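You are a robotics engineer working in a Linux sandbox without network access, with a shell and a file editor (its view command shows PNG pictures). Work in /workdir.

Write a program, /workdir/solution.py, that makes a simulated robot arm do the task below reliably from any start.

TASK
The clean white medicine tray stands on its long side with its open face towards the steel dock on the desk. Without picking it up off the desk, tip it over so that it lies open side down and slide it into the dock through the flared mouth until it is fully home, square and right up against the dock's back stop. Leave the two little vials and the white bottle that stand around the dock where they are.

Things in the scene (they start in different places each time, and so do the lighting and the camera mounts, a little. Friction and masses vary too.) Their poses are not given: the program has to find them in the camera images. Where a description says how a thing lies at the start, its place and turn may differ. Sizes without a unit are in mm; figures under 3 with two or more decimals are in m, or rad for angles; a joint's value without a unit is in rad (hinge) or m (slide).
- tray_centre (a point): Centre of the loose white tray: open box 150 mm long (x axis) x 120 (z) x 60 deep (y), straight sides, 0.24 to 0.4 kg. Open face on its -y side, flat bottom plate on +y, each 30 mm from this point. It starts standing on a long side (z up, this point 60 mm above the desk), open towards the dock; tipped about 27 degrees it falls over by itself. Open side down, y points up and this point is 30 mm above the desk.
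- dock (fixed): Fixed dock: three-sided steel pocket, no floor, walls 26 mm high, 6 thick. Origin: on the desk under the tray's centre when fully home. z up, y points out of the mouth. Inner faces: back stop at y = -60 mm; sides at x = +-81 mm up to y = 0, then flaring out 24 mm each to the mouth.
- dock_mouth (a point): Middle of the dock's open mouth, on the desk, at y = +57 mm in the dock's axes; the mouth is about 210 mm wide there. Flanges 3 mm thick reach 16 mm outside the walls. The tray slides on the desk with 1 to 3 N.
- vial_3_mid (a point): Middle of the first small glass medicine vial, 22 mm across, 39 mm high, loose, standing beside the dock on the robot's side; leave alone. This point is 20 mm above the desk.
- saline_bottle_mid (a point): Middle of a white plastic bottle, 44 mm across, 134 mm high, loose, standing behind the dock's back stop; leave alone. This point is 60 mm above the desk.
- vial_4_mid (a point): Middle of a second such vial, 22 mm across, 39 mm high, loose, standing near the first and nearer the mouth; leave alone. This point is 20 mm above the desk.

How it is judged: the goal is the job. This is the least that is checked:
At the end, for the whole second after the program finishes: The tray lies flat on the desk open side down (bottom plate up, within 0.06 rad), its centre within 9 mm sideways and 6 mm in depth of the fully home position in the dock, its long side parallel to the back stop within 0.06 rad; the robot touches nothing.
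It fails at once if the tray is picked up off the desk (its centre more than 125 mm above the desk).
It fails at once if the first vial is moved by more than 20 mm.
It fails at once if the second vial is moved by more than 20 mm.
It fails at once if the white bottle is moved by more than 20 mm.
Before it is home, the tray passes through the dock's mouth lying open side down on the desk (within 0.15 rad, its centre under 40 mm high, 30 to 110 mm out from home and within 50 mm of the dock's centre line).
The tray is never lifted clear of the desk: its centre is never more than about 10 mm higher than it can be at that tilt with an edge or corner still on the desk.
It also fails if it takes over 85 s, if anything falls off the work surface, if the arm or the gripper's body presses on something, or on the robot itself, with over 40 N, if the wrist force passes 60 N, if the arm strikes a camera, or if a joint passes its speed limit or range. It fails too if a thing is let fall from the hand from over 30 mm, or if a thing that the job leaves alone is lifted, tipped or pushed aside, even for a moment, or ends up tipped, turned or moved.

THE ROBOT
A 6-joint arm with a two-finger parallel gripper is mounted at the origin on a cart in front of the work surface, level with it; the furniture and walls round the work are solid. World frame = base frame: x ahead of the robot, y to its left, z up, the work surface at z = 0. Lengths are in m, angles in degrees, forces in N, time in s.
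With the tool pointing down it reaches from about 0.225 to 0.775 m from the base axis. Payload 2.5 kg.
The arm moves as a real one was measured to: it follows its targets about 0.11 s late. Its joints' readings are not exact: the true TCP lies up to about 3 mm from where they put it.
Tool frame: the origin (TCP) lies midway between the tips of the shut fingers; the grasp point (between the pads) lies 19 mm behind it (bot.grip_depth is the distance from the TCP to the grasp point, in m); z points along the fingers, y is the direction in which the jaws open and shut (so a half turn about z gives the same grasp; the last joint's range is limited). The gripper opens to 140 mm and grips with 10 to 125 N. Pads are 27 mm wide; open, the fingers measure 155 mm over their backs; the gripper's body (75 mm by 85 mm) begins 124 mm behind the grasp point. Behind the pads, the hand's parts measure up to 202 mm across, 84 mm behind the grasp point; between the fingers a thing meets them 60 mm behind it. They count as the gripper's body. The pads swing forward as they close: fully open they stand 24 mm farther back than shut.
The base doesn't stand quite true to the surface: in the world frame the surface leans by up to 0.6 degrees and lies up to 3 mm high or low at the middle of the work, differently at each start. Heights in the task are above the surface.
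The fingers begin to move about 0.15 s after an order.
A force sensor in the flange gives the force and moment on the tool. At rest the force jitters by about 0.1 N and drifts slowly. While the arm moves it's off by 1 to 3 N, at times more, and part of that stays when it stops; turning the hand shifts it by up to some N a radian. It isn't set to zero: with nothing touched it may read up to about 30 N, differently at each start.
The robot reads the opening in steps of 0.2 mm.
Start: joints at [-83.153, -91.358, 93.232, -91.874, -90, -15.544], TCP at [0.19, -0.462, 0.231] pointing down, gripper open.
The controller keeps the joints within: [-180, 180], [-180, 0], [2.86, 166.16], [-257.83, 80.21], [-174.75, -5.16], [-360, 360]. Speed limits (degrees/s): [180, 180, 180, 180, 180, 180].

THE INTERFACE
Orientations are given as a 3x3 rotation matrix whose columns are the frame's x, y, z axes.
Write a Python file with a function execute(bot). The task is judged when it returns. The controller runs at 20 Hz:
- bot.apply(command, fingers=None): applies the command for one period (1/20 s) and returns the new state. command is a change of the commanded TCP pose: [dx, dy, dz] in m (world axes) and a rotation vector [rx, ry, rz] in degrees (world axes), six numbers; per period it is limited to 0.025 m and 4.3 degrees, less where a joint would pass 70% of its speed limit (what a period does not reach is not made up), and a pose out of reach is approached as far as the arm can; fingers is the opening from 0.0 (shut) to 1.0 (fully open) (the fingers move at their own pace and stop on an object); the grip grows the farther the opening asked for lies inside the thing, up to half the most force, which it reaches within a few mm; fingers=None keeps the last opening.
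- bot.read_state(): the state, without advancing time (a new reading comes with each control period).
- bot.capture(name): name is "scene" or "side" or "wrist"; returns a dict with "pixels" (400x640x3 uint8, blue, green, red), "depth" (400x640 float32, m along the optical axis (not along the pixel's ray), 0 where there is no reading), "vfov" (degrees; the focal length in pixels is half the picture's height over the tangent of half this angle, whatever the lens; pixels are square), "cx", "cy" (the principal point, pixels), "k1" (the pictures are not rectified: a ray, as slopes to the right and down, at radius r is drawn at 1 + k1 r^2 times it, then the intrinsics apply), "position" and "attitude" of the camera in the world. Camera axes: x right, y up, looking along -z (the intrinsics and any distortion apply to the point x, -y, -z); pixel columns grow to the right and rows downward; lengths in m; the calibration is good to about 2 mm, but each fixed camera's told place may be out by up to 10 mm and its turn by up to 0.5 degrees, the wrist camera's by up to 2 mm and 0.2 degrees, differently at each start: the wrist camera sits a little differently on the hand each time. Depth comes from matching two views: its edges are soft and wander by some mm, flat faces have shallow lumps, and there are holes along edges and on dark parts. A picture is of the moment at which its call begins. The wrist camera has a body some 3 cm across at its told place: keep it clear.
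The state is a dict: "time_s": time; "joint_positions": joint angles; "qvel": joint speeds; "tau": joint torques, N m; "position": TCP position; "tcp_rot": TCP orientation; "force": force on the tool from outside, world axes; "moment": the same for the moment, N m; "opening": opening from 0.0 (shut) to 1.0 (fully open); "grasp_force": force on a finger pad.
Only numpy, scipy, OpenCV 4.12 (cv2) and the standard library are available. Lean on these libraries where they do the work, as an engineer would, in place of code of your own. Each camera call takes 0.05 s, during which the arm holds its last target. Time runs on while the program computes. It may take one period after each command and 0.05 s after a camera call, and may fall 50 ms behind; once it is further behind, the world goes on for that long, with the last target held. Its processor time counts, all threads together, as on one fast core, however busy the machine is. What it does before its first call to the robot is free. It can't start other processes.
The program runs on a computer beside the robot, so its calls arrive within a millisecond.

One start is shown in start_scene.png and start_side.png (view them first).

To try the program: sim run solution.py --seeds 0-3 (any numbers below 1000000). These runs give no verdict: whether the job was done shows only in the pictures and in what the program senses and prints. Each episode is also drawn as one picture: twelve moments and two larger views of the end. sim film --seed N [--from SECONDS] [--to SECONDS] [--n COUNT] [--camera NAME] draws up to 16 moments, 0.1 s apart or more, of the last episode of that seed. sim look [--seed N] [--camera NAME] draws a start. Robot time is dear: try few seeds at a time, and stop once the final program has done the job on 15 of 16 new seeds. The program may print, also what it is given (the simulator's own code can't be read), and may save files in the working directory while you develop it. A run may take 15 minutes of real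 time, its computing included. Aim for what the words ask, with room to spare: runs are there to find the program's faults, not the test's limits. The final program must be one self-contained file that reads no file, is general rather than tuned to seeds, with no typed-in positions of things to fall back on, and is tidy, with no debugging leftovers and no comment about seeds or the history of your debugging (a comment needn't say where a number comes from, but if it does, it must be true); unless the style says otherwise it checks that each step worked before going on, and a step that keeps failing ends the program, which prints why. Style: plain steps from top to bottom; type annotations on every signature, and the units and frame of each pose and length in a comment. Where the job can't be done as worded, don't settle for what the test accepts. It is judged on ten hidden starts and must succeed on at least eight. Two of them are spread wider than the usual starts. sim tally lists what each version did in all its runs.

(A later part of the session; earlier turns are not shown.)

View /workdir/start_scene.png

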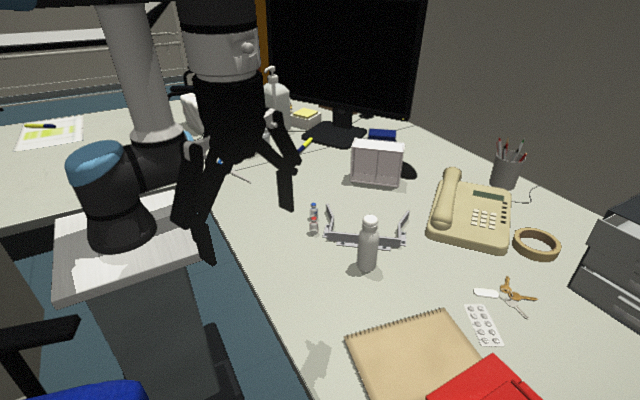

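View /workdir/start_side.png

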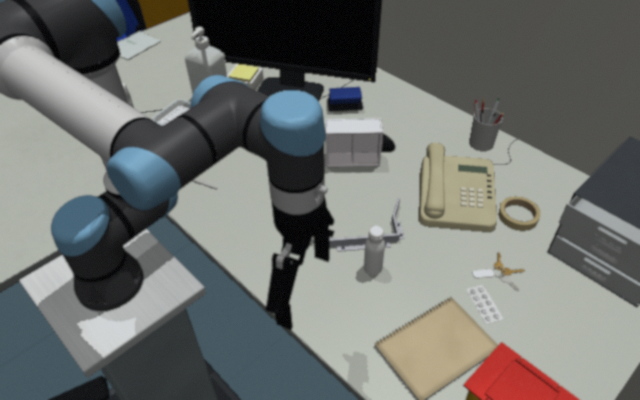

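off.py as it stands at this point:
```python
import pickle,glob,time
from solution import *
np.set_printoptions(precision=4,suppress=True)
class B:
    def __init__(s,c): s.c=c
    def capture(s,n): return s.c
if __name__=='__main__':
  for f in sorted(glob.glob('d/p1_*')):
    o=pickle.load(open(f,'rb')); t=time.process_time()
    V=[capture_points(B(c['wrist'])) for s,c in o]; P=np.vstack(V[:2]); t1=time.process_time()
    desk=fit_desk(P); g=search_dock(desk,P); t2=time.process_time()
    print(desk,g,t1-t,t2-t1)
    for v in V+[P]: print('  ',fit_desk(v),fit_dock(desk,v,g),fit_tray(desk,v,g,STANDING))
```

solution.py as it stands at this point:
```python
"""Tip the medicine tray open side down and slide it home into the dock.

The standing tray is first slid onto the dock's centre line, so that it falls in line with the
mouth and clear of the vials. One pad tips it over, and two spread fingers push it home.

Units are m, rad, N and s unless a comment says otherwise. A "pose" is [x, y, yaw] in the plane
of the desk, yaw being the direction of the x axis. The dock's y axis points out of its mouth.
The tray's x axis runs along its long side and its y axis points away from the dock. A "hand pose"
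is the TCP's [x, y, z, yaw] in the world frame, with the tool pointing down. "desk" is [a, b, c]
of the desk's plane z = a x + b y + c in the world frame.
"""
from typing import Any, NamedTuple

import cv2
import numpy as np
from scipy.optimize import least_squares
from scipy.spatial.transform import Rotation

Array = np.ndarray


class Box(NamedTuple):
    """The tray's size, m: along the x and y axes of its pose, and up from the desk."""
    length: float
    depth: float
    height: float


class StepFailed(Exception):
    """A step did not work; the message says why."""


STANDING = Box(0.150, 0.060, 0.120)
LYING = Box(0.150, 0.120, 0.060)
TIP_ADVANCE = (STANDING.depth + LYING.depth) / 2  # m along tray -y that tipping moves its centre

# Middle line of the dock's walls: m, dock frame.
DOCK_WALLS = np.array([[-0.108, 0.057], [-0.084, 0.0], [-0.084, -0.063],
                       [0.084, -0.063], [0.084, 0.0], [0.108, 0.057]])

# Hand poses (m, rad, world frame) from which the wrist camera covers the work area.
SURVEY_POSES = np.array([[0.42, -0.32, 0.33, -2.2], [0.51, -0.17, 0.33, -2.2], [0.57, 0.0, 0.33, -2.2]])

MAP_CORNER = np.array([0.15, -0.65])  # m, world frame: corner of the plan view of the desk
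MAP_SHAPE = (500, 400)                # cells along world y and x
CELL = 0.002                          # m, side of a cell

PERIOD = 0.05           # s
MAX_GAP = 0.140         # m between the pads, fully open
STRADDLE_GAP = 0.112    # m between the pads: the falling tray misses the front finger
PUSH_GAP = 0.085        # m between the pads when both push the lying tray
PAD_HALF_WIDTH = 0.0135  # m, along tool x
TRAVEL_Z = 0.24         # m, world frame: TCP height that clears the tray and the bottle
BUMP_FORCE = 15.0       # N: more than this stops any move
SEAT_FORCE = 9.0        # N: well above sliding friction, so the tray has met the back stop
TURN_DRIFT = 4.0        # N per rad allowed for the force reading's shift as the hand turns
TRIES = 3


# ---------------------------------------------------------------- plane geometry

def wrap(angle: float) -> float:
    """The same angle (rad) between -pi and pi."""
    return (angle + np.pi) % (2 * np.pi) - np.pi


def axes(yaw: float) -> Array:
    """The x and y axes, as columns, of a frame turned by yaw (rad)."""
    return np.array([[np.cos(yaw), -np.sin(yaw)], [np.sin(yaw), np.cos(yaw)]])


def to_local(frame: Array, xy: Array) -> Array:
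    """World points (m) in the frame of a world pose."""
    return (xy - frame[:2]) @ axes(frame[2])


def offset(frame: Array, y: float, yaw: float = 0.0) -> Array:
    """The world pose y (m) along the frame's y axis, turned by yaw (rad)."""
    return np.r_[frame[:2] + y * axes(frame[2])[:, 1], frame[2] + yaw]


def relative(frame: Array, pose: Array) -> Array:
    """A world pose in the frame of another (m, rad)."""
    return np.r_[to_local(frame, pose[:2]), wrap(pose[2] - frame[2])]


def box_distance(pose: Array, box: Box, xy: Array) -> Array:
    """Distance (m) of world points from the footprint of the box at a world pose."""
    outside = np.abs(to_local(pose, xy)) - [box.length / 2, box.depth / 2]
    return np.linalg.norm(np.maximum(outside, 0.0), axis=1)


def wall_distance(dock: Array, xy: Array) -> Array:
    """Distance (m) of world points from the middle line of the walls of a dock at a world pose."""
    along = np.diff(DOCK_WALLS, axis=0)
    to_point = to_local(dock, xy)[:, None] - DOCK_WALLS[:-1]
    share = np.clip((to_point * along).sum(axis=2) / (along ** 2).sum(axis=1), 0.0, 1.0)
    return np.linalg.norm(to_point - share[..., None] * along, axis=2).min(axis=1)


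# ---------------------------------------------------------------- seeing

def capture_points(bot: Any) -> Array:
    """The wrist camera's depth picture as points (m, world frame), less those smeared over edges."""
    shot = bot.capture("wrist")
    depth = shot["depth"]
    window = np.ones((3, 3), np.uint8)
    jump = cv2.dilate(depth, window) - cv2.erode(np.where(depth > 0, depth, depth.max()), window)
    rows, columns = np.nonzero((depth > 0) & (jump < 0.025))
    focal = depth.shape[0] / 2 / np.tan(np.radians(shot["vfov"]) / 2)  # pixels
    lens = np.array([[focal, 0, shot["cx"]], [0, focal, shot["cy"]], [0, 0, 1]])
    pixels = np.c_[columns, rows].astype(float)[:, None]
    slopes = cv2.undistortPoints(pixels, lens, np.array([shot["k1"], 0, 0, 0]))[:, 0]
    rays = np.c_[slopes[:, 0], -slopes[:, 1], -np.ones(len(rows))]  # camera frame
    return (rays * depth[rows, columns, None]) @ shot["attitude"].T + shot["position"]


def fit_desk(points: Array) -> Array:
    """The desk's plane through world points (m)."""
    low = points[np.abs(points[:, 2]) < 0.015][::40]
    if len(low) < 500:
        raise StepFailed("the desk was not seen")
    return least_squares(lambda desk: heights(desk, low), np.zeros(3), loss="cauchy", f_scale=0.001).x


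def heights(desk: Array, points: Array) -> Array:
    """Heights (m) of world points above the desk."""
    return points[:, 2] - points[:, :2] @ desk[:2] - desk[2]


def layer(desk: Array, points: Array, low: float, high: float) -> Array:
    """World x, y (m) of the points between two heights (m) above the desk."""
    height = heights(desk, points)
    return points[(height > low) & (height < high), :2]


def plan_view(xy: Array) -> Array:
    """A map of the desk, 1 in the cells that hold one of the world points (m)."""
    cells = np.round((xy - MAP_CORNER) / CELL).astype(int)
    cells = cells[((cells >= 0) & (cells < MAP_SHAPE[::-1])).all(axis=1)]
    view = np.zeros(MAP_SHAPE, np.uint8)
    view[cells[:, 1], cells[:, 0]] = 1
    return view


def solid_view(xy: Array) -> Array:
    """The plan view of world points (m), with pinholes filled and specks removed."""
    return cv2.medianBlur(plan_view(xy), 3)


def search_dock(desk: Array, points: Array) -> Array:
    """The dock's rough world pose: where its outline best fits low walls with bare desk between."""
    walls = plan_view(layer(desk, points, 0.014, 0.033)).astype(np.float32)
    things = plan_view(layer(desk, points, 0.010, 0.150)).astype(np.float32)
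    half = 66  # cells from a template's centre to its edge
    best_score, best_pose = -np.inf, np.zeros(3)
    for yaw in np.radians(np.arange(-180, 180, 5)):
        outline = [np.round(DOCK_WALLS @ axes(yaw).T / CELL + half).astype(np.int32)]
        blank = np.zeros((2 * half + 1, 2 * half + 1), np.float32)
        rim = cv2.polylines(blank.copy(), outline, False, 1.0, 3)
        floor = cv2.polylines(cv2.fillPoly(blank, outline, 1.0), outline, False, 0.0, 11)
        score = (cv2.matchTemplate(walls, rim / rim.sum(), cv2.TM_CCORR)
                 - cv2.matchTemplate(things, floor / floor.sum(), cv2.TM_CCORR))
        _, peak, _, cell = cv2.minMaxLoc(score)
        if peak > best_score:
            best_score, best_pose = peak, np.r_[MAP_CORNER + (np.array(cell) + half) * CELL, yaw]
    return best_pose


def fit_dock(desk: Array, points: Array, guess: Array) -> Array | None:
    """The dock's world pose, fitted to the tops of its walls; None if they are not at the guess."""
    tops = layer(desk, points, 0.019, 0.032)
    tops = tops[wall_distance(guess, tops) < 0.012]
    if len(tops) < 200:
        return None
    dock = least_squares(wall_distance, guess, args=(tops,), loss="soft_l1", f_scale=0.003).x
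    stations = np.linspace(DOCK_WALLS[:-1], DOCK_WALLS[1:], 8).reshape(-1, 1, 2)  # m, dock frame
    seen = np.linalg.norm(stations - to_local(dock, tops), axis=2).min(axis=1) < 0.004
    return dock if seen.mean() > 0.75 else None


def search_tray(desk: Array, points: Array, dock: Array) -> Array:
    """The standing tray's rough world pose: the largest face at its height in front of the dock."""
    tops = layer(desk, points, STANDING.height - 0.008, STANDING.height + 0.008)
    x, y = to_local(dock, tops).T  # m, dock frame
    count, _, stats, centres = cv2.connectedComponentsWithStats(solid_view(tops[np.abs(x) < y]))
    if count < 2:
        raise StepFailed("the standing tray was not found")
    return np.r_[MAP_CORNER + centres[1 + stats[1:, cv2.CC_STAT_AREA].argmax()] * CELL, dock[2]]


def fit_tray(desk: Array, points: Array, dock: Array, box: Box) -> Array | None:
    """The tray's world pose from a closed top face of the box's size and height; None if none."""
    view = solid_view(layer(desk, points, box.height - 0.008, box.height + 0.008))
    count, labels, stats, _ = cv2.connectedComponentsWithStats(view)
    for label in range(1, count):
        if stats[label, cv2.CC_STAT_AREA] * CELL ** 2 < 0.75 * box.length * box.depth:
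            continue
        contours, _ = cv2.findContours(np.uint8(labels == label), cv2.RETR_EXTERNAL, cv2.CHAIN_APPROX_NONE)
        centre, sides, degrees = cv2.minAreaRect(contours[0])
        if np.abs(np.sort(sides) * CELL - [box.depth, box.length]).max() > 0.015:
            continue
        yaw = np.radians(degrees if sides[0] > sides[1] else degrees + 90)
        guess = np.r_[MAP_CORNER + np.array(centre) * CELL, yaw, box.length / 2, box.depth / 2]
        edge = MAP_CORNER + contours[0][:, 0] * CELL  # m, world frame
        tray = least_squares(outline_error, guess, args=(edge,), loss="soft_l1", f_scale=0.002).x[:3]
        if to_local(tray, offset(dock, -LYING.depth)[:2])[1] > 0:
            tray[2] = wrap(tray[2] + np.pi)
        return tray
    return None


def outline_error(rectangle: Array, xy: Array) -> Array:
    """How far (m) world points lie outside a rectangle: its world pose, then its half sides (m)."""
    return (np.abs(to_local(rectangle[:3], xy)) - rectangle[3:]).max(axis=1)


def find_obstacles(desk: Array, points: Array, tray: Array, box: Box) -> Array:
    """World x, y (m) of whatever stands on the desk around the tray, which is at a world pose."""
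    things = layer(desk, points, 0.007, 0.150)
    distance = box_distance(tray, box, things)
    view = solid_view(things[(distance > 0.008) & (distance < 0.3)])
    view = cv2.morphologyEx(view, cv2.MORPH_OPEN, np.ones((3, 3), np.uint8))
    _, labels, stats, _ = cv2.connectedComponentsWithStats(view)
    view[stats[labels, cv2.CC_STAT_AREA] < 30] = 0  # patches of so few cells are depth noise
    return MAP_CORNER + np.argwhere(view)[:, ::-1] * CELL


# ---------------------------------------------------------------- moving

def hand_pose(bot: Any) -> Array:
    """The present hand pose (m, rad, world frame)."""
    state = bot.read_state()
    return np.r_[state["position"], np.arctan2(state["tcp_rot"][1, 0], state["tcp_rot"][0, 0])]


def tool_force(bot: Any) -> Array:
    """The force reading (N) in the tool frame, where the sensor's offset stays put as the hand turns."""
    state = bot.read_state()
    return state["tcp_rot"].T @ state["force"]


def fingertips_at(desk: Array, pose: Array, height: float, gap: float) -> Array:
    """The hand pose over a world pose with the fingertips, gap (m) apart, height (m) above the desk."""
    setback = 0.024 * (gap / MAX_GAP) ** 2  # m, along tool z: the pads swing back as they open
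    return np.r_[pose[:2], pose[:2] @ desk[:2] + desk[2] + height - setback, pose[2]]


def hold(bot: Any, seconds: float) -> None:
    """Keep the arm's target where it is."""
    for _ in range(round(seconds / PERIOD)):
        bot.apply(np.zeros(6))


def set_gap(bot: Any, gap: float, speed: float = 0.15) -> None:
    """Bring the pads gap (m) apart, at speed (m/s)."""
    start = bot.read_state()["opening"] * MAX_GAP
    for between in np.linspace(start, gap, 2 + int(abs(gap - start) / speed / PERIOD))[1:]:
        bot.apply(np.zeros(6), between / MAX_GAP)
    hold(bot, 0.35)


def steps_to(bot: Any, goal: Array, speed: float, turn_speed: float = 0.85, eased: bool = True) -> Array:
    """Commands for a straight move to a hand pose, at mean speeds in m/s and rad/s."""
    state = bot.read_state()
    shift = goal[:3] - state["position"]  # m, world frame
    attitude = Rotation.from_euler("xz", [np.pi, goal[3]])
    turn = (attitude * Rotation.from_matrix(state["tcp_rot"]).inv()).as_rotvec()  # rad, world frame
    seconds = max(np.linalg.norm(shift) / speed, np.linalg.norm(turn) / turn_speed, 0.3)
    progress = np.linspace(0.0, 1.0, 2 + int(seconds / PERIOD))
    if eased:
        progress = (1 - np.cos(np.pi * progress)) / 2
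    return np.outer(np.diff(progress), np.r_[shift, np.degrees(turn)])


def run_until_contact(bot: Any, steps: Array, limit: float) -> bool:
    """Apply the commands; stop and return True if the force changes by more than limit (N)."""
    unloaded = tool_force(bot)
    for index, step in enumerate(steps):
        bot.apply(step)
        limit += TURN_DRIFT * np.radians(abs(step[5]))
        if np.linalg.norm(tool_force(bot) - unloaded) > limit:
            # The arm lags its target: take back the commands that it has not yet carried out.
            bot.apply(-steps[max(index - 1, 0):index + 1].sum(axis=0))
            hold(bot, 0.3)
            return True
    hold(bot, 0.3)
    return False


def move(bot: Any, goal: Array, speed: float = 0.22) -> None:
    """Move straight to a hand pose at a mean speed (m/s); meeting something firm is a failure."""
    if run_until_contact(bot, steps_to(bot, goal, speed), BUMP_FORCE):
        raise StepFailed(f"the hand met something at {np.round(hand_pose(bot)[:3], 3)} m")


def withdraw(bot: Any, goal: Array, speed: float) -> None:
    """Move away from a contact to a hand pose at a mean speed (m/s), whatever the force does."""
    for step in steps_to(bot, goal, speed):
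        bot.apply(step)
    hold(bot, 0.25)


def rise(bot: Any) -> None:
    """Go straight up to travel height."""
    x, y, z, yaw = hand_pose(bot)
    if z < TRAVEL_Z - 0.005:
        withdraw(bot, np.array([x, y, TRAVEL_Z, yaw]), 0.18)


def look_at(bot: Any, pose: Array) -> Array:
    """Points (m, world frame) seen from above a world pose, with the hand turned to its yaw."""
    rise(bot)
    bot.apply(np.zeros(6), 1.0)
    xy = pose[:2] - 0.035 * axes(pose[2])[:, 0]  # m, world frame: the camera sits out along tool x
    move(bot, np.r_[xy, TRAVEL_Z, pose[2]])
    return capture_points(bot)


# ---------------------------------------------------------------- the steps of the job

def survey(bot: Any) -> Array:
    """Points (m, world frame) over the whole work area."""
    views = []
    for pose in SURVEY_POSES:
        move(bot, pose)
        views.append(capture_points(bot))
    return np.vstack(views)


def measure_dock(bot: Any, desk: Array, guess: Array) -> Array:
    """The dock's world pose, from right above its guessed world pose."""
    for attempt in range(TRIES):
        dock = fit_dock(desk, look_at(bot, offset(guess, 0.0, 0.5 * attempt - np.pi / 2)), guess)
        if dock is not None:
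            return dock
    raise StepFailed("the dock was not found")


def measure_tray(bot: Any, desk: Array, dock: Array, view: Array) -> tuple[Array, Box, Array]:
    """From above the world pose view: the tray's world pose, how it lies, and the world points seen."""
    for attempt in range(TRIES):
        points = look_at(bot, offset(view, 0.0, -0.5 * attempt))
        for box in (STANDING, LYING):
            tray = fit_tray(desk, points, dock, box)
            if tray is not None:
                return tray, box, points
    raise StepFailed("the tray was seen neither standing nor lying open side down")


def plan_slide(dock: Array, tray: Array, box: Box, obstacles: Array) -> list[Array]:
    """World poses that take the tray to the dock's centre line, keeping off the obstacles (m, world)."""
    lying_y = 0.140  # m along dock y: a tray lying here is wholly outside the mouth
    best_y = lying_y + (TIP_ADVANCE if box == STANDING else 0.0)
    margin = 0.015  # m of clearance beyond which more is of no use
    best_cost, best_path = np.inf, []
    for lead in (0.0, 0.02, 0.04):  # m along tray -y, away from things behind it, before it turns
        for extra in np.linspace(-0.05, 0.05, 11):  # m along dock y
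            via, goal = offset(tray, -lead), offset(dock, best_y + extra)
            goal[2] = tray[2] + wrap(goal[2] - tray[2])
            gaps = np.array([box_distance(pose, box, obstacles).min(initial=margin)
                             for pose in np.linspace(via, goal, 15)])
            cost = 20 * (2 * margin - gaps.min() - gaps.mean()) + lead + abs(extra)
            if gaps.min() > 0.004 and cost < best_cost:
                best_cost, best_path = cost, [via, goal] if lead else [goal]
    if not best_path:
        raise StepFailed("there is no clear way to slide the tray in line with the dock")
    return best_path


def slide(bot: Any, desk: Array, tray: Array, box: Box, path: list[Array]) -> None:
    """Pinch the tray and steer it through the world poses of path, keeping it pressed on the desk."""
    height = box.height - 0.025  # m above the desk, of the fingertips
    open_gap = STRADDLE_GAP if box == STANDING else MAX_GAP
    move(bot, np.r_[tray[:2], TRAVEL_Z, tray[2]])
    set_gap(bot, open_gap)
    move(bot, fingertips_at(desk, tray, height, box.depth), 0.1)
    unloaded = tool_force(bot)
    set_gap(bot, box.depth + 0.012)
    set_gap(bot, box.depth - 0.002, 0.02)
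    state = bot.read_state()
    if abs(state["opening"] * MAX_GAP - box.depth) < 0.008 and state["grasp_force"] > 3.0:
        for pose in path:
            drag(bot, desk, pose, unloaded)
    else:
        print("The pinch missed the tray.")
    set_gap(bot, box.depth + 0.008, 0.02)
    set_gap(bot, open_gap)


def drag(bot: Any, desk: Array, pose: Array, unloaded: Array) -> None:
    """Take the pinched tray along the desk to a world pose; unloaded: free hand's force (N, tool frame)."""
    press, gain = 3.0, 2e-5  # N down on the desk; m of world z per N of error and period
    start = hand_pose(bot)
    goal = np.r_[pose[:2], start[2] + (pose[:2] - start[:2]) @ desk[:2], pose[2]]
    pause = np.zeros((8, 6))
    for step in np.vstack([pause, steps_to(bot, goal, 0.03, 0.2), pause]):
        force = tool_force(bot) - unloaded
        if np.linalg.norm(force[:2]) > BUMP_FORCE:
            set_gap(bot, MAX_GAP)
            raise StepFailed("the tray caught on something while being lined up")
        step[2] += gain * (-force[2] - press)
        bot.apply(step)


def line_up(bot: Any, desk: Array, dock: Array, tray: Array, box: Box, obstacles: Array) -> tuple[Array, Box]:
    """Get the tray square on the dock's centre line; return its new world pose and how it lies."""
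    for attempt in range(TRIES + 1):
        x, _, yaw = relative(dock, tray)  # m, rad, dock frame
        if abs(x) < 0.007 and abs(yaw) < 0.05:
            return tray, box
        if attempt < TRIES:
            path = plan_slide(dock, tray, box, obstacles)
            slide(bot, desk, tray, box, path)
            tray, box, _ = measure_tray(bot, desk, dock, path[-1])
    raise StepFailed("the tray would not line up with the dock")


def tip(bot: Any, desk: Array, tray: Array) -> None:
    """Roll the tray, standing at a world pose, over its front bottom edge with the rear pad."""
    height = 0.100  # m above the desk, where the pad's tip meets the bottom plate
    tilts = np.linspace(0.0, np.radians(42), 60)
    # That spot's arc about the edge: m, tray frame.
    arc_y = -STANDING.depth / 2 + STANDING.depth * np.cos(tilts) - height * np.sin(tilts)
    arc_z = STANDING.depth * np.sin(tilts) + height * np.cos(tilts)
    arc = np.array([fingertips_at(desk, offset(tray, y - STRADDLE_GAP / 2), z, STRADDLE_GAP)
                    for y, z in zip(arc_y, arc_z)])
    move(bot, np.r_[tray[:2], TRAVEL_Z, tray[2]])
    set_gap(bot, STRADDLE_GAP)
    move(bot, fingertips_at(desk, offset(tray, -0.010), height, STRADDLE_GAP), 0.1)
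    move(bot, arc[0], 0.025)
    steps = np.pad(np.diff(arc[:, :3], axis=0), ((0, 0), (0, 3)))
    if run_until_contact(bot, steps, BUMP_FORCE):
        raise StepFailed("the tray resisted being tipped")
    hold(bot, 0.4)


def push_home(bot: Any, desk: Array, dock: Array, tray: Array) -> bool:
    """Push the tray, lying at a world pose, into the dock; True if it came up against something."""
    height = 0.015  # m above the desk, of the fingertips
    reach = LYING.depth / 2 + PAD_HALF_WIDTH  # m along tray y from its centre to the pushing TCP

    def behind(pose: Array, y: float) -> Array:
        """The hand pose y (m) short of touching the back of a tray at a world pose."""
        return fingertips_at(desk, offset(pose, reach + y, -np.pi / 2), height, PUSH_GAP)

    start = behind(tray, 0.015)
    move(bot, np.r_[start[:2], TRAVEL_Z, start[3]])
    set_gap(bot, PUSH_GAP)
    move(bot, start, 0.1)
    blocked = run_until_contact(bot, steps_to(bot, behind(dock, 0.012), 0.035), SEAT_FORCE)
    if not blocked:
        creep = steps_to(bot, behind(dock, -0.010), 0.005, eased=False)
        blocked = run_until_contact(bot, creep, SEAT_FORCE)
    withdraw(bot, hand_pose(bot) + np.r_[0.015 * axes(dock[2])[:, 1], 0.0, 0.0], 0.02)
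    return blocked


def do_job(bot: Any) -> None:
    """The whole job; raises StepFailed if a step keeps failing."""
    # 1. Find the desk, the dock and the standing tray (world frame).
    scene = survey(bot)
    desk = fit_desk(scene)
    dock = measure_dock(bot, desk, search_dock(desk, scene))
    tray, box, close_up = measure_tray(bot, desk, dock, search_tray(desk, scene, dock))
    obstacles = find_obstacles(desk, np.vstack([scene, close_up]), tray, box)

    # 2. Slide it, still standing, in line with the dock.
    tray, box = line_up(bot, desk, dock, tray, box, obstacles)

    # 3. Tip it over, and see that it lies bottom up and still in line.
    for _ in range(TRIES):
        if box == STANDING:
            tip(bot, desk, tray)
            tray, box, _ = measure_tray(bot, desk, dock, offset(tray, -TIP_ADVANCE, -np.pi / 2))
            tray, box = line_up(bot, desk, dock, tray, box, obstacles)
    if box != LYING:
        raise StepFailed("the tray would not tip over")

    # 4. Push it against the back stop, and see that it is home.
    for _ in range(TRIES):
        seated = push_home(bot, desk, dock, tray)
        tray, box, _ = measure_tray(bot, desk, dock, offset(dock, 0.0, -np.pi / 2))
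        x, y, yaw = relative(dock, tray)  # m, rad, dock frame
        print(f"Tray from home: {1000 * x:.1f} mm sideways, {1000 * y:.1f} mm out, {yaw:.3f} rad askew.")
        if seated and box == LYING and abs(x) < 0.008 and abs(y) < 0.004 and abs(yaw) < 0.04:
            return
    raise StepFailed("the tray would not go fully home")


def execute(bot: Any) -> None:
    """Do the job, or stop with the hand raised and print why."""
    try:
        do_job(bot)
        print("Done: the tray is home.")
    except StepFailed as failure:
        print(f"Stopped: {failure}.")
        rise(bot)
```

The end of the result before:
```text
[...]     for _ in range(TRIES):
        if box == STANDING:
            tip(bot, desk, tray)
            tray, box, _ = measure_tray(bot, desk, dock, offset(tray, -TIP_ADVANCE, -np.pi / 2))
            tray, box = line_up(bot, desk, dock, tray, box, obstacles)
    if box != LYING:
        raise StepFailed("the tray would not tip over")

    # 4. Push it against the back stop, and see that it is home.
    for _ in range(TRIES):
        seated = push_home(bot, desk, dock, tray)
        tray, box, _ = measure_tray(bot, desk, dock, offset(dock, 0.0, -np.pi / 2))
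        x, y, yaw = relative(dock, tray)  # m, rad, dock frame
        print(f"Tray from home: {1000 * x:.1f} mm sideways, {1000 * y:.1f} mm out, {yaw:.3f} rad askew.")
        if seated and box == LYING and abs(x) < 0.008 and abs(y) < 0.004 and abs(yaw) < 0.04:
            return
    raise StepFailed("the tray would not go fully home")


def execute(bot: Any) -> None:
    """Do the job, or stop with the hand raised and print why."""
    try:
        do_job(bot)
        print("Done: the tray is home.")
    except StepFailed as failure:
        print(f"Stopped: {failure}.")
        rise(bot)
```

```bash
cd /workdir; python3 - <<'E'
s=open('solution.py').read()
s=s.replace("steps_to(bot, goal, 0.03, 0.2)","steps_to(bot, goal, 0.02, 0.13)").replace("best_y","wanted_y")
s=s.replace('''"""Get the tray square on the dock's centre line; return its new world pose and how it lies."""''','''"""Square the tray (world pose) on the dock's centre line; return its new world pose and how it lies."""''')
s=s.replace('''    half = 66  #''','''    half = 66  #''').replace("tilts = np.linspace(0.0, np.radians(42), 60)\n","tilts = np.linspace(0.0, np.radians(42), 60)  # rad, one per period, to well past its balance\n")
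open('solution.py','w').write(s)
E
grep -n "0.13)\|wanted_y" solution.py
cat solution.py hooks.py > dev2.py; cat >> dev2.py <<'E'
_fo=find_obstacles
def find_obstacles(desk,points,tray,box):
    fake=np.array([[x,0.040] for x in np.linspace(-0.02,0.09,30)])@axes(tray[2]).T+tray[:2]
    return np.vstack([_fo(desk,points,tray,box),fake])
_ps=plan_slide
def plan_slide(dock,tray,box,ob):
    p=_ps(dock,tray,box,ob); print('planned',[relative(dock,q) for q in p])
    return [offset(tray,-0.02),offset(dock,0.18)] if box==STANDING else p
E
sim run dev2.py --seeds 4
```

```text
354:    wanted_y = lying_y + (TIP_ADVANCE if box == STANDING else 0.0)
359:            via, goal = offset(tray, -lead), offset(dock, wanted_y + extra)
397:    for step in np.vstack([pause, steps_to(bot, goal, 0.02, 0.13), pause]):
seed 4: ran (48.11 s, 0.46 s of it while the program computed)
  peaks (forces smoothed over 0.04 s; joint_speed as a share of its limit): {'wrist_N': 11.92, 'joint_speed': 0.57}
  printed:
    4.0-4.0 fit_desk [-0.0036 -0.0037  0.0002]
    4.3-5.9 measure_dock (array([ 0.5612, -0.2803, -0.6454]), array([0.0005, 0.0007, 0.0346]))
    5.9-8.2 measure_tray (array([ 0.7159, -0.0907, -1.071 ]), 'rel', array([ 0.0095,  0.2445, -0.4255]), 0.12)
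    planned [array([ 0.0013,  0.2263, -0.4255]), array([0.  , 0.21, 0.  ])]
    8.2-8.4 plan_slide ([array([ 0.0013,  0.2263, -0.4255]), array([-0.  ,  0.18,  0.  ])], 'gaps', array([0.0079, 0.0279, 0.0443]))
    13.4-15.3 drag ('Fz', array([-6.0324, -2.6567,  0.3487]), 'Fxy', 7.1, 'grip', array([ 0.4221, 30.2599]))
    15.3-19.4 drag ('Fz', array([-4.1141, -3.1484, -2.1653]), 'Fxy', 6.7, 'grip', array([ 0.4221, 30.2352]))
    20.8-22.6 measure_tray (array([ 0.6685, -0.1362, -0.6477]), 'rel', array([-0.0009,  0.1796, -0.0023]), 0.12)
    22.6-30.3 tip [2.378  2.6481 2.1847]
    30.3-33.6 measure_tray (array([ 0.6124, -0.2086, -0.6435]), 'rel', array([-0.0022,  0.0881,  0.002 ]), 0.06)
    33.6-44.5 push_home (True, array([13.5623,  1.7648,  2.209 ]), 'tcp y', 0.0745)
    44.5-46.8 measure_tray (array([ 0.5614, -0.2799, -0.647 ]), 'rel', array([-0.    ,  0.0005, -0.0016]), 0.06)
    Tray from home: -0.0 mm sideways, 0.5 mm out, -0.002 rad askew.
    Done: the tray is home.
    /workdir/d/r_8604.pkl
seed 4 drawn, picture: /workdir/pics/film_12_4.png
1 run
```

```bash
cd /workdir; sim run solution.py --seeds 100-103
```

```text
seed 100: ran (47.92 s, 0.37 s of it while the program computed)
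  peaks (forces smoothed over 0.04 s; joint_speed as a share of its limit): {'wrist_N': 11.06, 'joint_speed': 0.57}
  printed:
    Tray from home: -0.4 mm sideways, 0.3 mm out, -0.002 rad askew.
    Done: the tray is home.
seed 101: ran (2.65 s)
  peaks (forces smoothed over 0.04 s; joint_speed as a share of its limit): {'wrist_N': 6.3, 'joint_speed': 0.57}
  printed:
    Stopped: the hand met something at [ 0.366 -0.353  0.307] m.
seed 102: ran (46.11 s, 0.31 s of it while the program computed)
  peaks (forces smoothed over 0.04 s; joint_speed as a share of its limit): {'wrist_N': 10.91, 'joint_speed': 0.57}
  printed:
    Tray from home: -0.2 mm sideways, -0.2 mm out, 0.002 rad askew.
    Done: the tray is home.
seed 103: ran (46.31 s, 0.31 s of it while the program computed)
  peaks (forces smoothed over 0.04 s; joint_speed as a share of its limit): {'wrist_N': 12.12, 'joint_speed': 0.57}
  printed:
    Tray from home: -0.4 mm sideways, -0.1 mm out, -0.006 rad askew.
    Done: the tray is home.
seed 100 drawn, picture: /workdir/pics/film_16_100.png
seed 101 drawn, picture: /workdir/pics/film_16_101.png
seed 102 drawn, picture: /workdir/pics/film_16_102.png
seed 103 drawn, picture: /workdir/pics/film_16_103.png
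4 run
```

View /workdir/pics/film_16_101.png

```bash
cd /workdir; cat solution.py hooks.py > dev.py; sim run dev.py --seeds 101; python3 - <<'E'
from off import *
import os
np.set_printoptions(precision=2,linewidth=170)
fs=sorted(glob.glob('d/r_*'),key=os.path.getmtime)
L,C,ev=pickle.load(open(fs[0],'rb')); print(fs, np.linalg.norm(L[:40,4:7]-L[0,4:7],axis=1))
E
```

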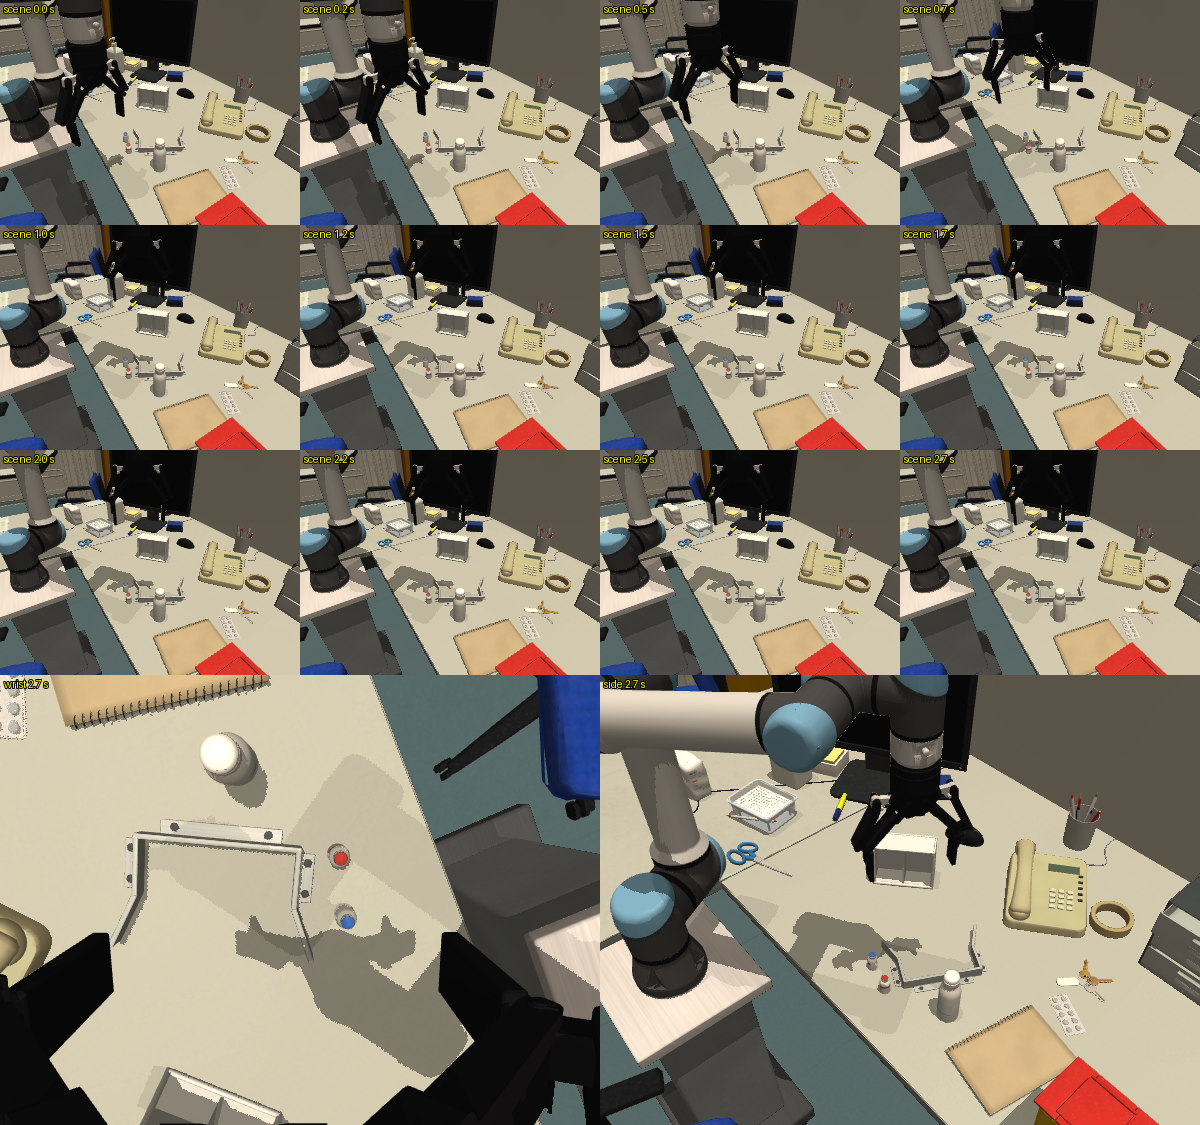

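```text
seed 101: stopped at 1.35 s: the program stopped with an error, or used up its computing time (1.35 s)
  peaks (forces smoothed over 0.04 s; joint_speed as a share of its limit): {'wrist_N': 6.3, 'joint_speed': 0.57}
  printed:
    Traceback (most recent call last):
      File "/workdir/dev.py", line 528, in execute
        n=f"/workdir/d/r_{int(w.caps[0]['position'][0]*1e9)%100000}.pkl"; print(n)
                              ~~~~~~^^^
    IndexError: list index out of range
    Stopped: the hand met something at [ 0.366 -0.353  0.307] m.
seed 101 drawn, picture: /workdir/pics/film_17_101.png
1 run
['d/r_13063.pkl', 'd/r_2768.pkl', 'd/r_8604.pkl'] [0.   0.67 1.25 2.62 1.32 2.06 1.73 1.28 0.71 0.53 1.94 0.89 2.29 1.43 1.43 2.11 1.81 2.06 1.72 3.08 3.14 3.55 3.76 4.97 3.42 3.37 3.75 5.07 3.74 3.7  3.35 3.67 3.8
 3.62 2.38 2.29 1.87 2.81 1.58 2.74]
```

```bash
cd /workdir; cp solution.py p2.py; cat >> p2.py <<'E'
def execute(bot):
    np.set_printoptions(precision=1,suppress=True,linewidth=200)
    P=list(SURVEY_POSES)+[np.array([.57,0,.2,-2.2]),np.array([.52,-0.08,.2,-2.2])]
    for pose,v in zip(P,(.22,.22,.22,.1,.035)):
        u=tool_force(bot); F=[]
        for st in np.vstack([steps_to(bot,pose,v),np.zeros((6,6))]):
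            bot.apply(st); F.append(tool_force(bot)-u)
        print(v,u,np.linalg.norm(F,axis=1))
E
sim run p2.py --seeds 101
```

```text
seed 101: ran (9.8 s)
  peaks (forces smoothed over 0.04 s; joint_speed as a share of its limit): {'wrist_N': 1.61, 'joint_speed': 0.57}
  printed:
    0.22 [19.6 -3.1  4.4] [ 0.5  0.9  1.   0.7  1.5  0.9  1.2  2.1  2.3  3.9  4.4  6.9  8.3 10.9 11.4 13.6 15.3 14.6 18.1 18.6 18.7 19.8 21.  23.2 23.2 24.2 24.6 24.4 24.2 24.6 24.1 24.7 24.2]
    0.22 [  4.5 -21.9   5.2] [0.7 1.9 2.  2.3 3.1 2.1 1.9 2.  1.6 1.4 1.2 0.9 1.5 1.1 1.6 1.2 1.1 1.6 1.6 1.9 1.8 2. ]
    0.22 [  6.  -22.1   3.9] [0.2 0.9 1.4 1.4 1.4 0.9 1.8 1.8 0.1 0.7 1.3 1.7 1.9 2.  2.4 2.2 2.2 2.8 1.9 1.9 1.9 1.5 1.2]
    0.1 [  4.8 -22.3   4. ] [0.4 0.4 0.5 0.2 0.9 0.5 0.8 0.8 0.2 0.4 1.4 1.1 0.7 1.  0.8 0.4 0.7 1.5 0.8 1.4 0.6 1.  1.3 0.9 1.1 1.1 0.7 0.5 1.1 1.1 1.3 0.8]
    0.035 [  5.3 -22.8   3.7] [0.6 0.6 0.3 0.5 0.6 0.5 0.7 0.7 1.1 1.2 1.6 1.6 0.8 1.4 1.1 1.5 1.3 1.3 1.  0.8 1.  0.7 1.1 1.4 1.4 1.5 1.1 0.7 0.6 1.5 1.3 0.9 1.1 1.4 0.8 1.6 2.  1.1 1.7 1.8 1.3 1.4 1.3 1.3 0.9 1.2 1.2 0.7 1.3
     1.4 1.6 1.  0.9 0.7 0.7 0.8 0.9 1.  0.9 0.8]
seed 101 drawn, picture: /workdir/pics/film_18_101.png
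1 run
```

```bash
cd /workdir; python3 - <<'E'
s=open('solution.py').read()
def rep(a,b,n=1):
    global s
    assert s.count(a)==n,(a,s.count(a)); s=s.replace(a,b)
i=s.index('def tool_force'); s=s[:i]+s[s.index('def fingertips_at'):]
rep('''        bot.apply(step)
        limit += TURN_DRIFT * np.radians(abs(step[5]))
        if np.linalg.norm(tool_force(bot) - unloaded) > limit:''','''        limit += TURN_DRIFT * np.radians(abs(step[5]))
        if np.linalg.norm(bot.apply(step)["force"] - unloaded) > limit:''')
rep('tool_force(bot)','bot.read_state()["force"]',3)
rep("gain * (-force[2] - press)","gain * (force[2] - press)")
rep("(N, tool frame)","(N, world frame)")
rep('''    pause = np.zeros((8, 6))
''','''    pause = np.zeros((8, 6))
    limit = BUMP_FORCE
''')
rep('''        if np.linalg.norm(force[:2]) > BUMP_FORCE:''','''        limit += TURN_DRIFT * np.radians(abs(step[5]))
        if np.linalg.norm(force[:2]) > limit:''')
rep("TURN_DRIFT = 4.0        #","TURN_DRIFT = 13.0       #")
rep("# N: more than this stops any move","# N: more than this means that the hand has met something")
open('solution.py','w').write(s)
E
sim run solution.py --seeds 0; sim run solution.py --seeds 101
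```

```text
seed 0: ran (47.13 s, 0.38 s of it while the program computed)
  peaks (forces smoothed over 0.04 s; joint_speed as a share of its limit): {'wrist_N': 12.32, 'joint_speed': 0.57}
  printed:
    Tray from home: -0.1 mm sideways, -0.6 mm out, 0.000 rad askew.
    Done: the tray is home.
seed 0 drawn, picture: /workdir/pics/film_19_0.png
1 run
seed 101: ran (47.37 s, 0.32 s of it while the program computed)
  peaks (forces smoothed over 0.04 s; joint_speed as a share of its limit): {'wrist_N': 11.38, 'joint_speed': 0.57}
  printed:
    Tray from home: 0.2 mm sideways, -0.7 mm out, 0.001 rad askew.
    Done: the tray is home.
seed 101 drawn, picture: /workdir/pics/film_20_101.png
1 run
```

```bash
cd /workdir; sim run solution.py --seeds 200-203 | tee f1.log; grep -q Stopped f1.log || sim run solution.py --seeds 204-207 | tee f2.log
```

```text
seed 200: ran (46.03 s, 0.33 s of it while the program computed)
  peaks (forces smoothed over 0.04 s; joint_speed as a share of its limit): {'wrist_N': 10.35, 'joint_speed': 0.57}
  printed:
    Tray from home: -0.1 mm sideways, 0.3 mm out, 0.001 rad askew.
    Done: the tray is home.
seed 201: ran (47.8 s, 0.4 s of it while the program computed)
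  peaks (forces smoothed over 0.04 s; joint_speed as a share of its limit): {'wrist_N': 11.61, 'joint_speed': 0.57}
  printed:
    Tray from home: -1.0 mm sideways, -0.3 mm out, 0.001 rad askew.
    Done: the tray is home.
seed 202: ran (45.71 s, 0.36 s of it while the program computed)
  peaks (forces smoothed over 0.04 s; joint_speed as a share of its limit): {'wrist_N': 12.55, 'joint_speed': 0.57}
  printed:
    Tray from home: 0.3 mm sideways, 0.0 mm out, 0.001 rad askew.
    Done: the tray is home.
seed 203: ran (46.48 s, 0.33 s of it while the program computed)
  peaks (forces smoothed over 0.04 s; joint_speed as a share of its limit): {'wrist_N': 10.37, 'joint_speed': 0.57}
  printed:
    Tray from home: -0.3 mm sideways, -0.4 mm out, 0.001 rad askew.
    Done: the tray is home.
seed 200 drawn, picture: /workdir/pics/film_24_200.png
seed 201 drawn, picture: /workdir/pics/film_24_201.png
seed 202 drawn, picture: /workdir/pics/film_24_202.png
seed 203 drawn, picture: /workdir/pics/film_24_203.png
4 run
seed 204: ran (46.71 s, 0.36 s of it while the program computed)
  peaks (forces smoothed over 0.04 s; joint_speed as a share of its limit): {'wrist_N': 10.64, 'joint_speed': 0.57}
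  printed:
    Tray from home: -0.3 mm sideways, -0.4 mm out, -0.001 rad askew.
    Done: the tray is home.
seed 205: ran (47.24 s, 0.34 s of it while the program computed)
  peaks (forces smoothed over 0.04 s; joint_speed as a share of its limit): {'wrist_N': 10.73, 'joint_speed': 0.57}
  printed:
    Tray from home: -0.3 mm sideways, -0.5 mm out, -0.001 rad askew.
    Done: the tray is home.
seed 206: ran (46.8 s, 0.35 s of it while the program computed)
  peaks (forces smoothed over 0.04 s; joint_speed as a share of its limit): {'wrist_N': 13.07, 'joint_speed': 0.57}
  printed:
    Tray from home: 0.1 mm sideways, -0.0 mm out, 0.002 rad askew.
    Done: the tray is home.
seed 207: ran (46.49 s, 0.34 s of it while the program computed)
  peaks (forces smoothed over 0.04 s; joint_speed as a share of its limit): {'wrist_N': 10.77, 'joint_speed': 0.57}
  printed:
    Tray from home: -0.9 mm sideways, 0.6 mm out, -0.002 rad askew.
    Done: the tray is home.
seed 204 drawn, picture: /workdir/pics/film_28_204.png
seed 205 drawn, picture: /workdir/pics/film_28_205.png
seed 206 drawn, picture: /workdir/pics/film_28_206.png
seed 207 drawn, picture: /workdir/pics/film_28_207.png
4 run
```

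```bash
cd /workdir; sim run solution.py --seeds 208-211 | tee f3.log; grep -q Stopped f3.log || sim run solution.py --seeds 212-215 | tee f4.log; sim tally | tail -3
python3 - <<'E'
import cv2,glob,numpy as np
I=[]
for s in range(200,216):
    f=glob.glob(f'pics/film_*_{s}.png')
    I.append(cv2.resize(cv2.imread(f[0])[675:,:600],(440,330),interpolation=cv2.INTER_AREA) if f else np.zeros((330,440,3),np.uint8))
cv2.imwrite('m.png',np.vstack([np.hstack(I[i:i+4]) for i in range(0,16,4)]))
E
```

View /workdir/m.png

```text
seed 208: ran (45.24 s, 0.34 s of it while the program computed)
  peaks (forces smoothed over 0.04 s; joint_speed as a share of its limit): {'wrist_N': 12.15, 'joint_speed': 0.57}
  printed:
    Tray from home: -0.5 mm sideways, 0.1 mm out, -0.001 rad askew.
    Done: the tray is home.
seed 209: ran (45.34 s, 0.34 s of it while the program computed)
  peaks (forces smoothed over 0.04 s; joint_speed as a share of its limit): {'wrist_N': 12.21, 'joint_speed': 0.57}
  printed:
    Tray from home: -0.3 mm sideways, -0.5 mm out, 0.003 rad askew.
    Done: the tray is home.
seed 210: ran (46.2 s, 0.35 s of it while the program computed)
  peaks (forces smoothed over 0.04 s; joint_speed as a share of its limit): {'wrist_N': 11.54, 'joint_speed': 0.57}
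  printed:
    Tray from home: 0.0 mm sideways, -0.4 mm out, 0.007 rad askew.
    Done: the tray is home.
seed 211: ran (45.53 s, 0.33 s of it while the program computed)
  peaks (forces smoothed over 0.04 s; joint_speed as a share of its limit): {'wrist_N': 10.86, 'joint_speed': 0.57}
  printed:
    Tray from home: 0.3 mm sideways, -0.8 mm out, 0.005 rad askew.
    Done: the tray is home.
seed 208 drawn, picture: /workdir/pics/film_32_208.png
seed 209 drawn, picture: /workdir/pics/film_32_209.png
seed 210 drawn, picture: /workdir/pics/film_32_210.png
seed 211 drawn, picture: /workdir/pics/film_32_211.png
4 run
seed 212: ran (46.01 s, 0.36 s of it while the program computed)
  peaks (forces smoothed over 0.04 s; joint_speed as a share of its limit): {'wrist_N': 11.94, 'joint_speed': 0.57}
  printed:
    Tray from home: 0.3 mm sideways, 0.3 mm out, 0.003 rad askew.
    Done: the tray is home.
seed 213: ran (47.46 s, 0.36 s of it while the program computed)
  peaks (forces smoothed over 0.04 s; joint_speed as a share of its limit): {'wrist_N': 11.8, 'joint_speed': 0.57}
  printed:
    Tray from home: -0.5 mm sideways, -0.4 mm out, -0.003 rad askew.
    Done: the tray is home.
seed 214: ran (47.67 s, 0.37 s of it while the program computed)
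  peaks (forces smoothed over 0.04 s; joint_speed as a share of its limit): {'wrist_N': 12.68, 'joint_speed': 0.57}
  printed:
    Tray from home: -0.7 mm sideways, -0.5 mm out, -0.001 rad askew.
    Done: the tray is home.
seed 215: ran (46.05 s, 0.3 s of it while the program computed)
  peaks (forces smoothed over 0.04 s; joint_speed as a share of its limit): {'wrist_N': 11.19, 'joint_speed': 0.57}
  printed:
    Tray from home: 0.0 mm sideways, 0.4 mm out, 0.001 rad askew.
    Done: the tray is home.
seed 212 drawn, picture: /workdir/pics/film_36_212.png
seed 213 drawn, picture: /workdir/pics/film_36_213.png
seed 214 drawn, picture: /workdir/pics/film_36_214.png
seed 215 drawn, picture: /workdir/pics/film_36_215.png
4 run
version 9, dev.py: 1 runs, on seeds 101; peak wrist force 6 N, highest fall 0 mm, largest shift of a thing to be left alone 0 mm
version 10, p2.py: 1 runs, on seeds 101; peak wrist force 2 N, highest fall 0 mm, largest shift of a thing to be left alone 0 mm
version 11, solution.py as it stands: 18 runs, on seeds 0,101,200-215; peak wrist force 13 N, highest fall 0 mm, largest shift of a thing to be left alone 0 mm
```

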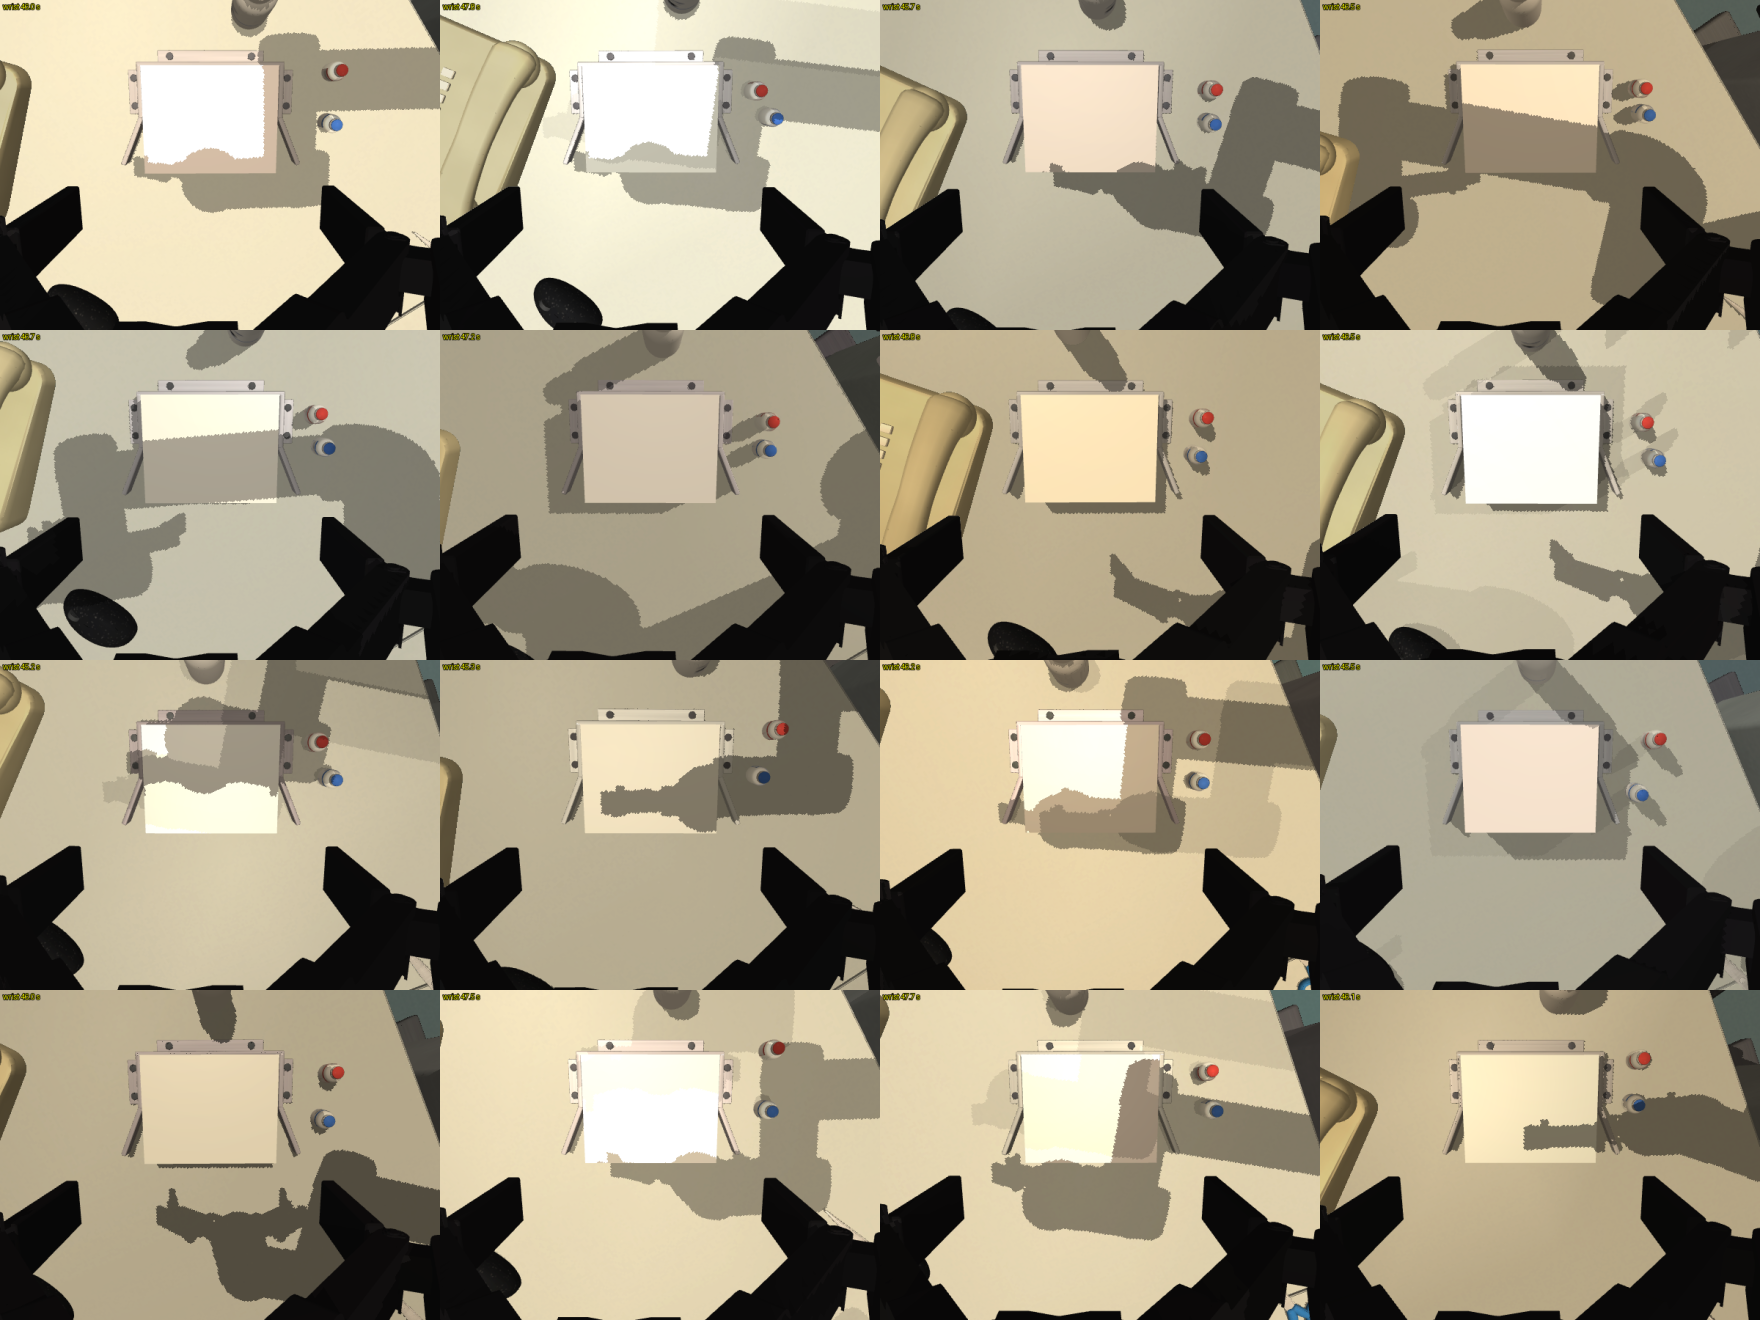

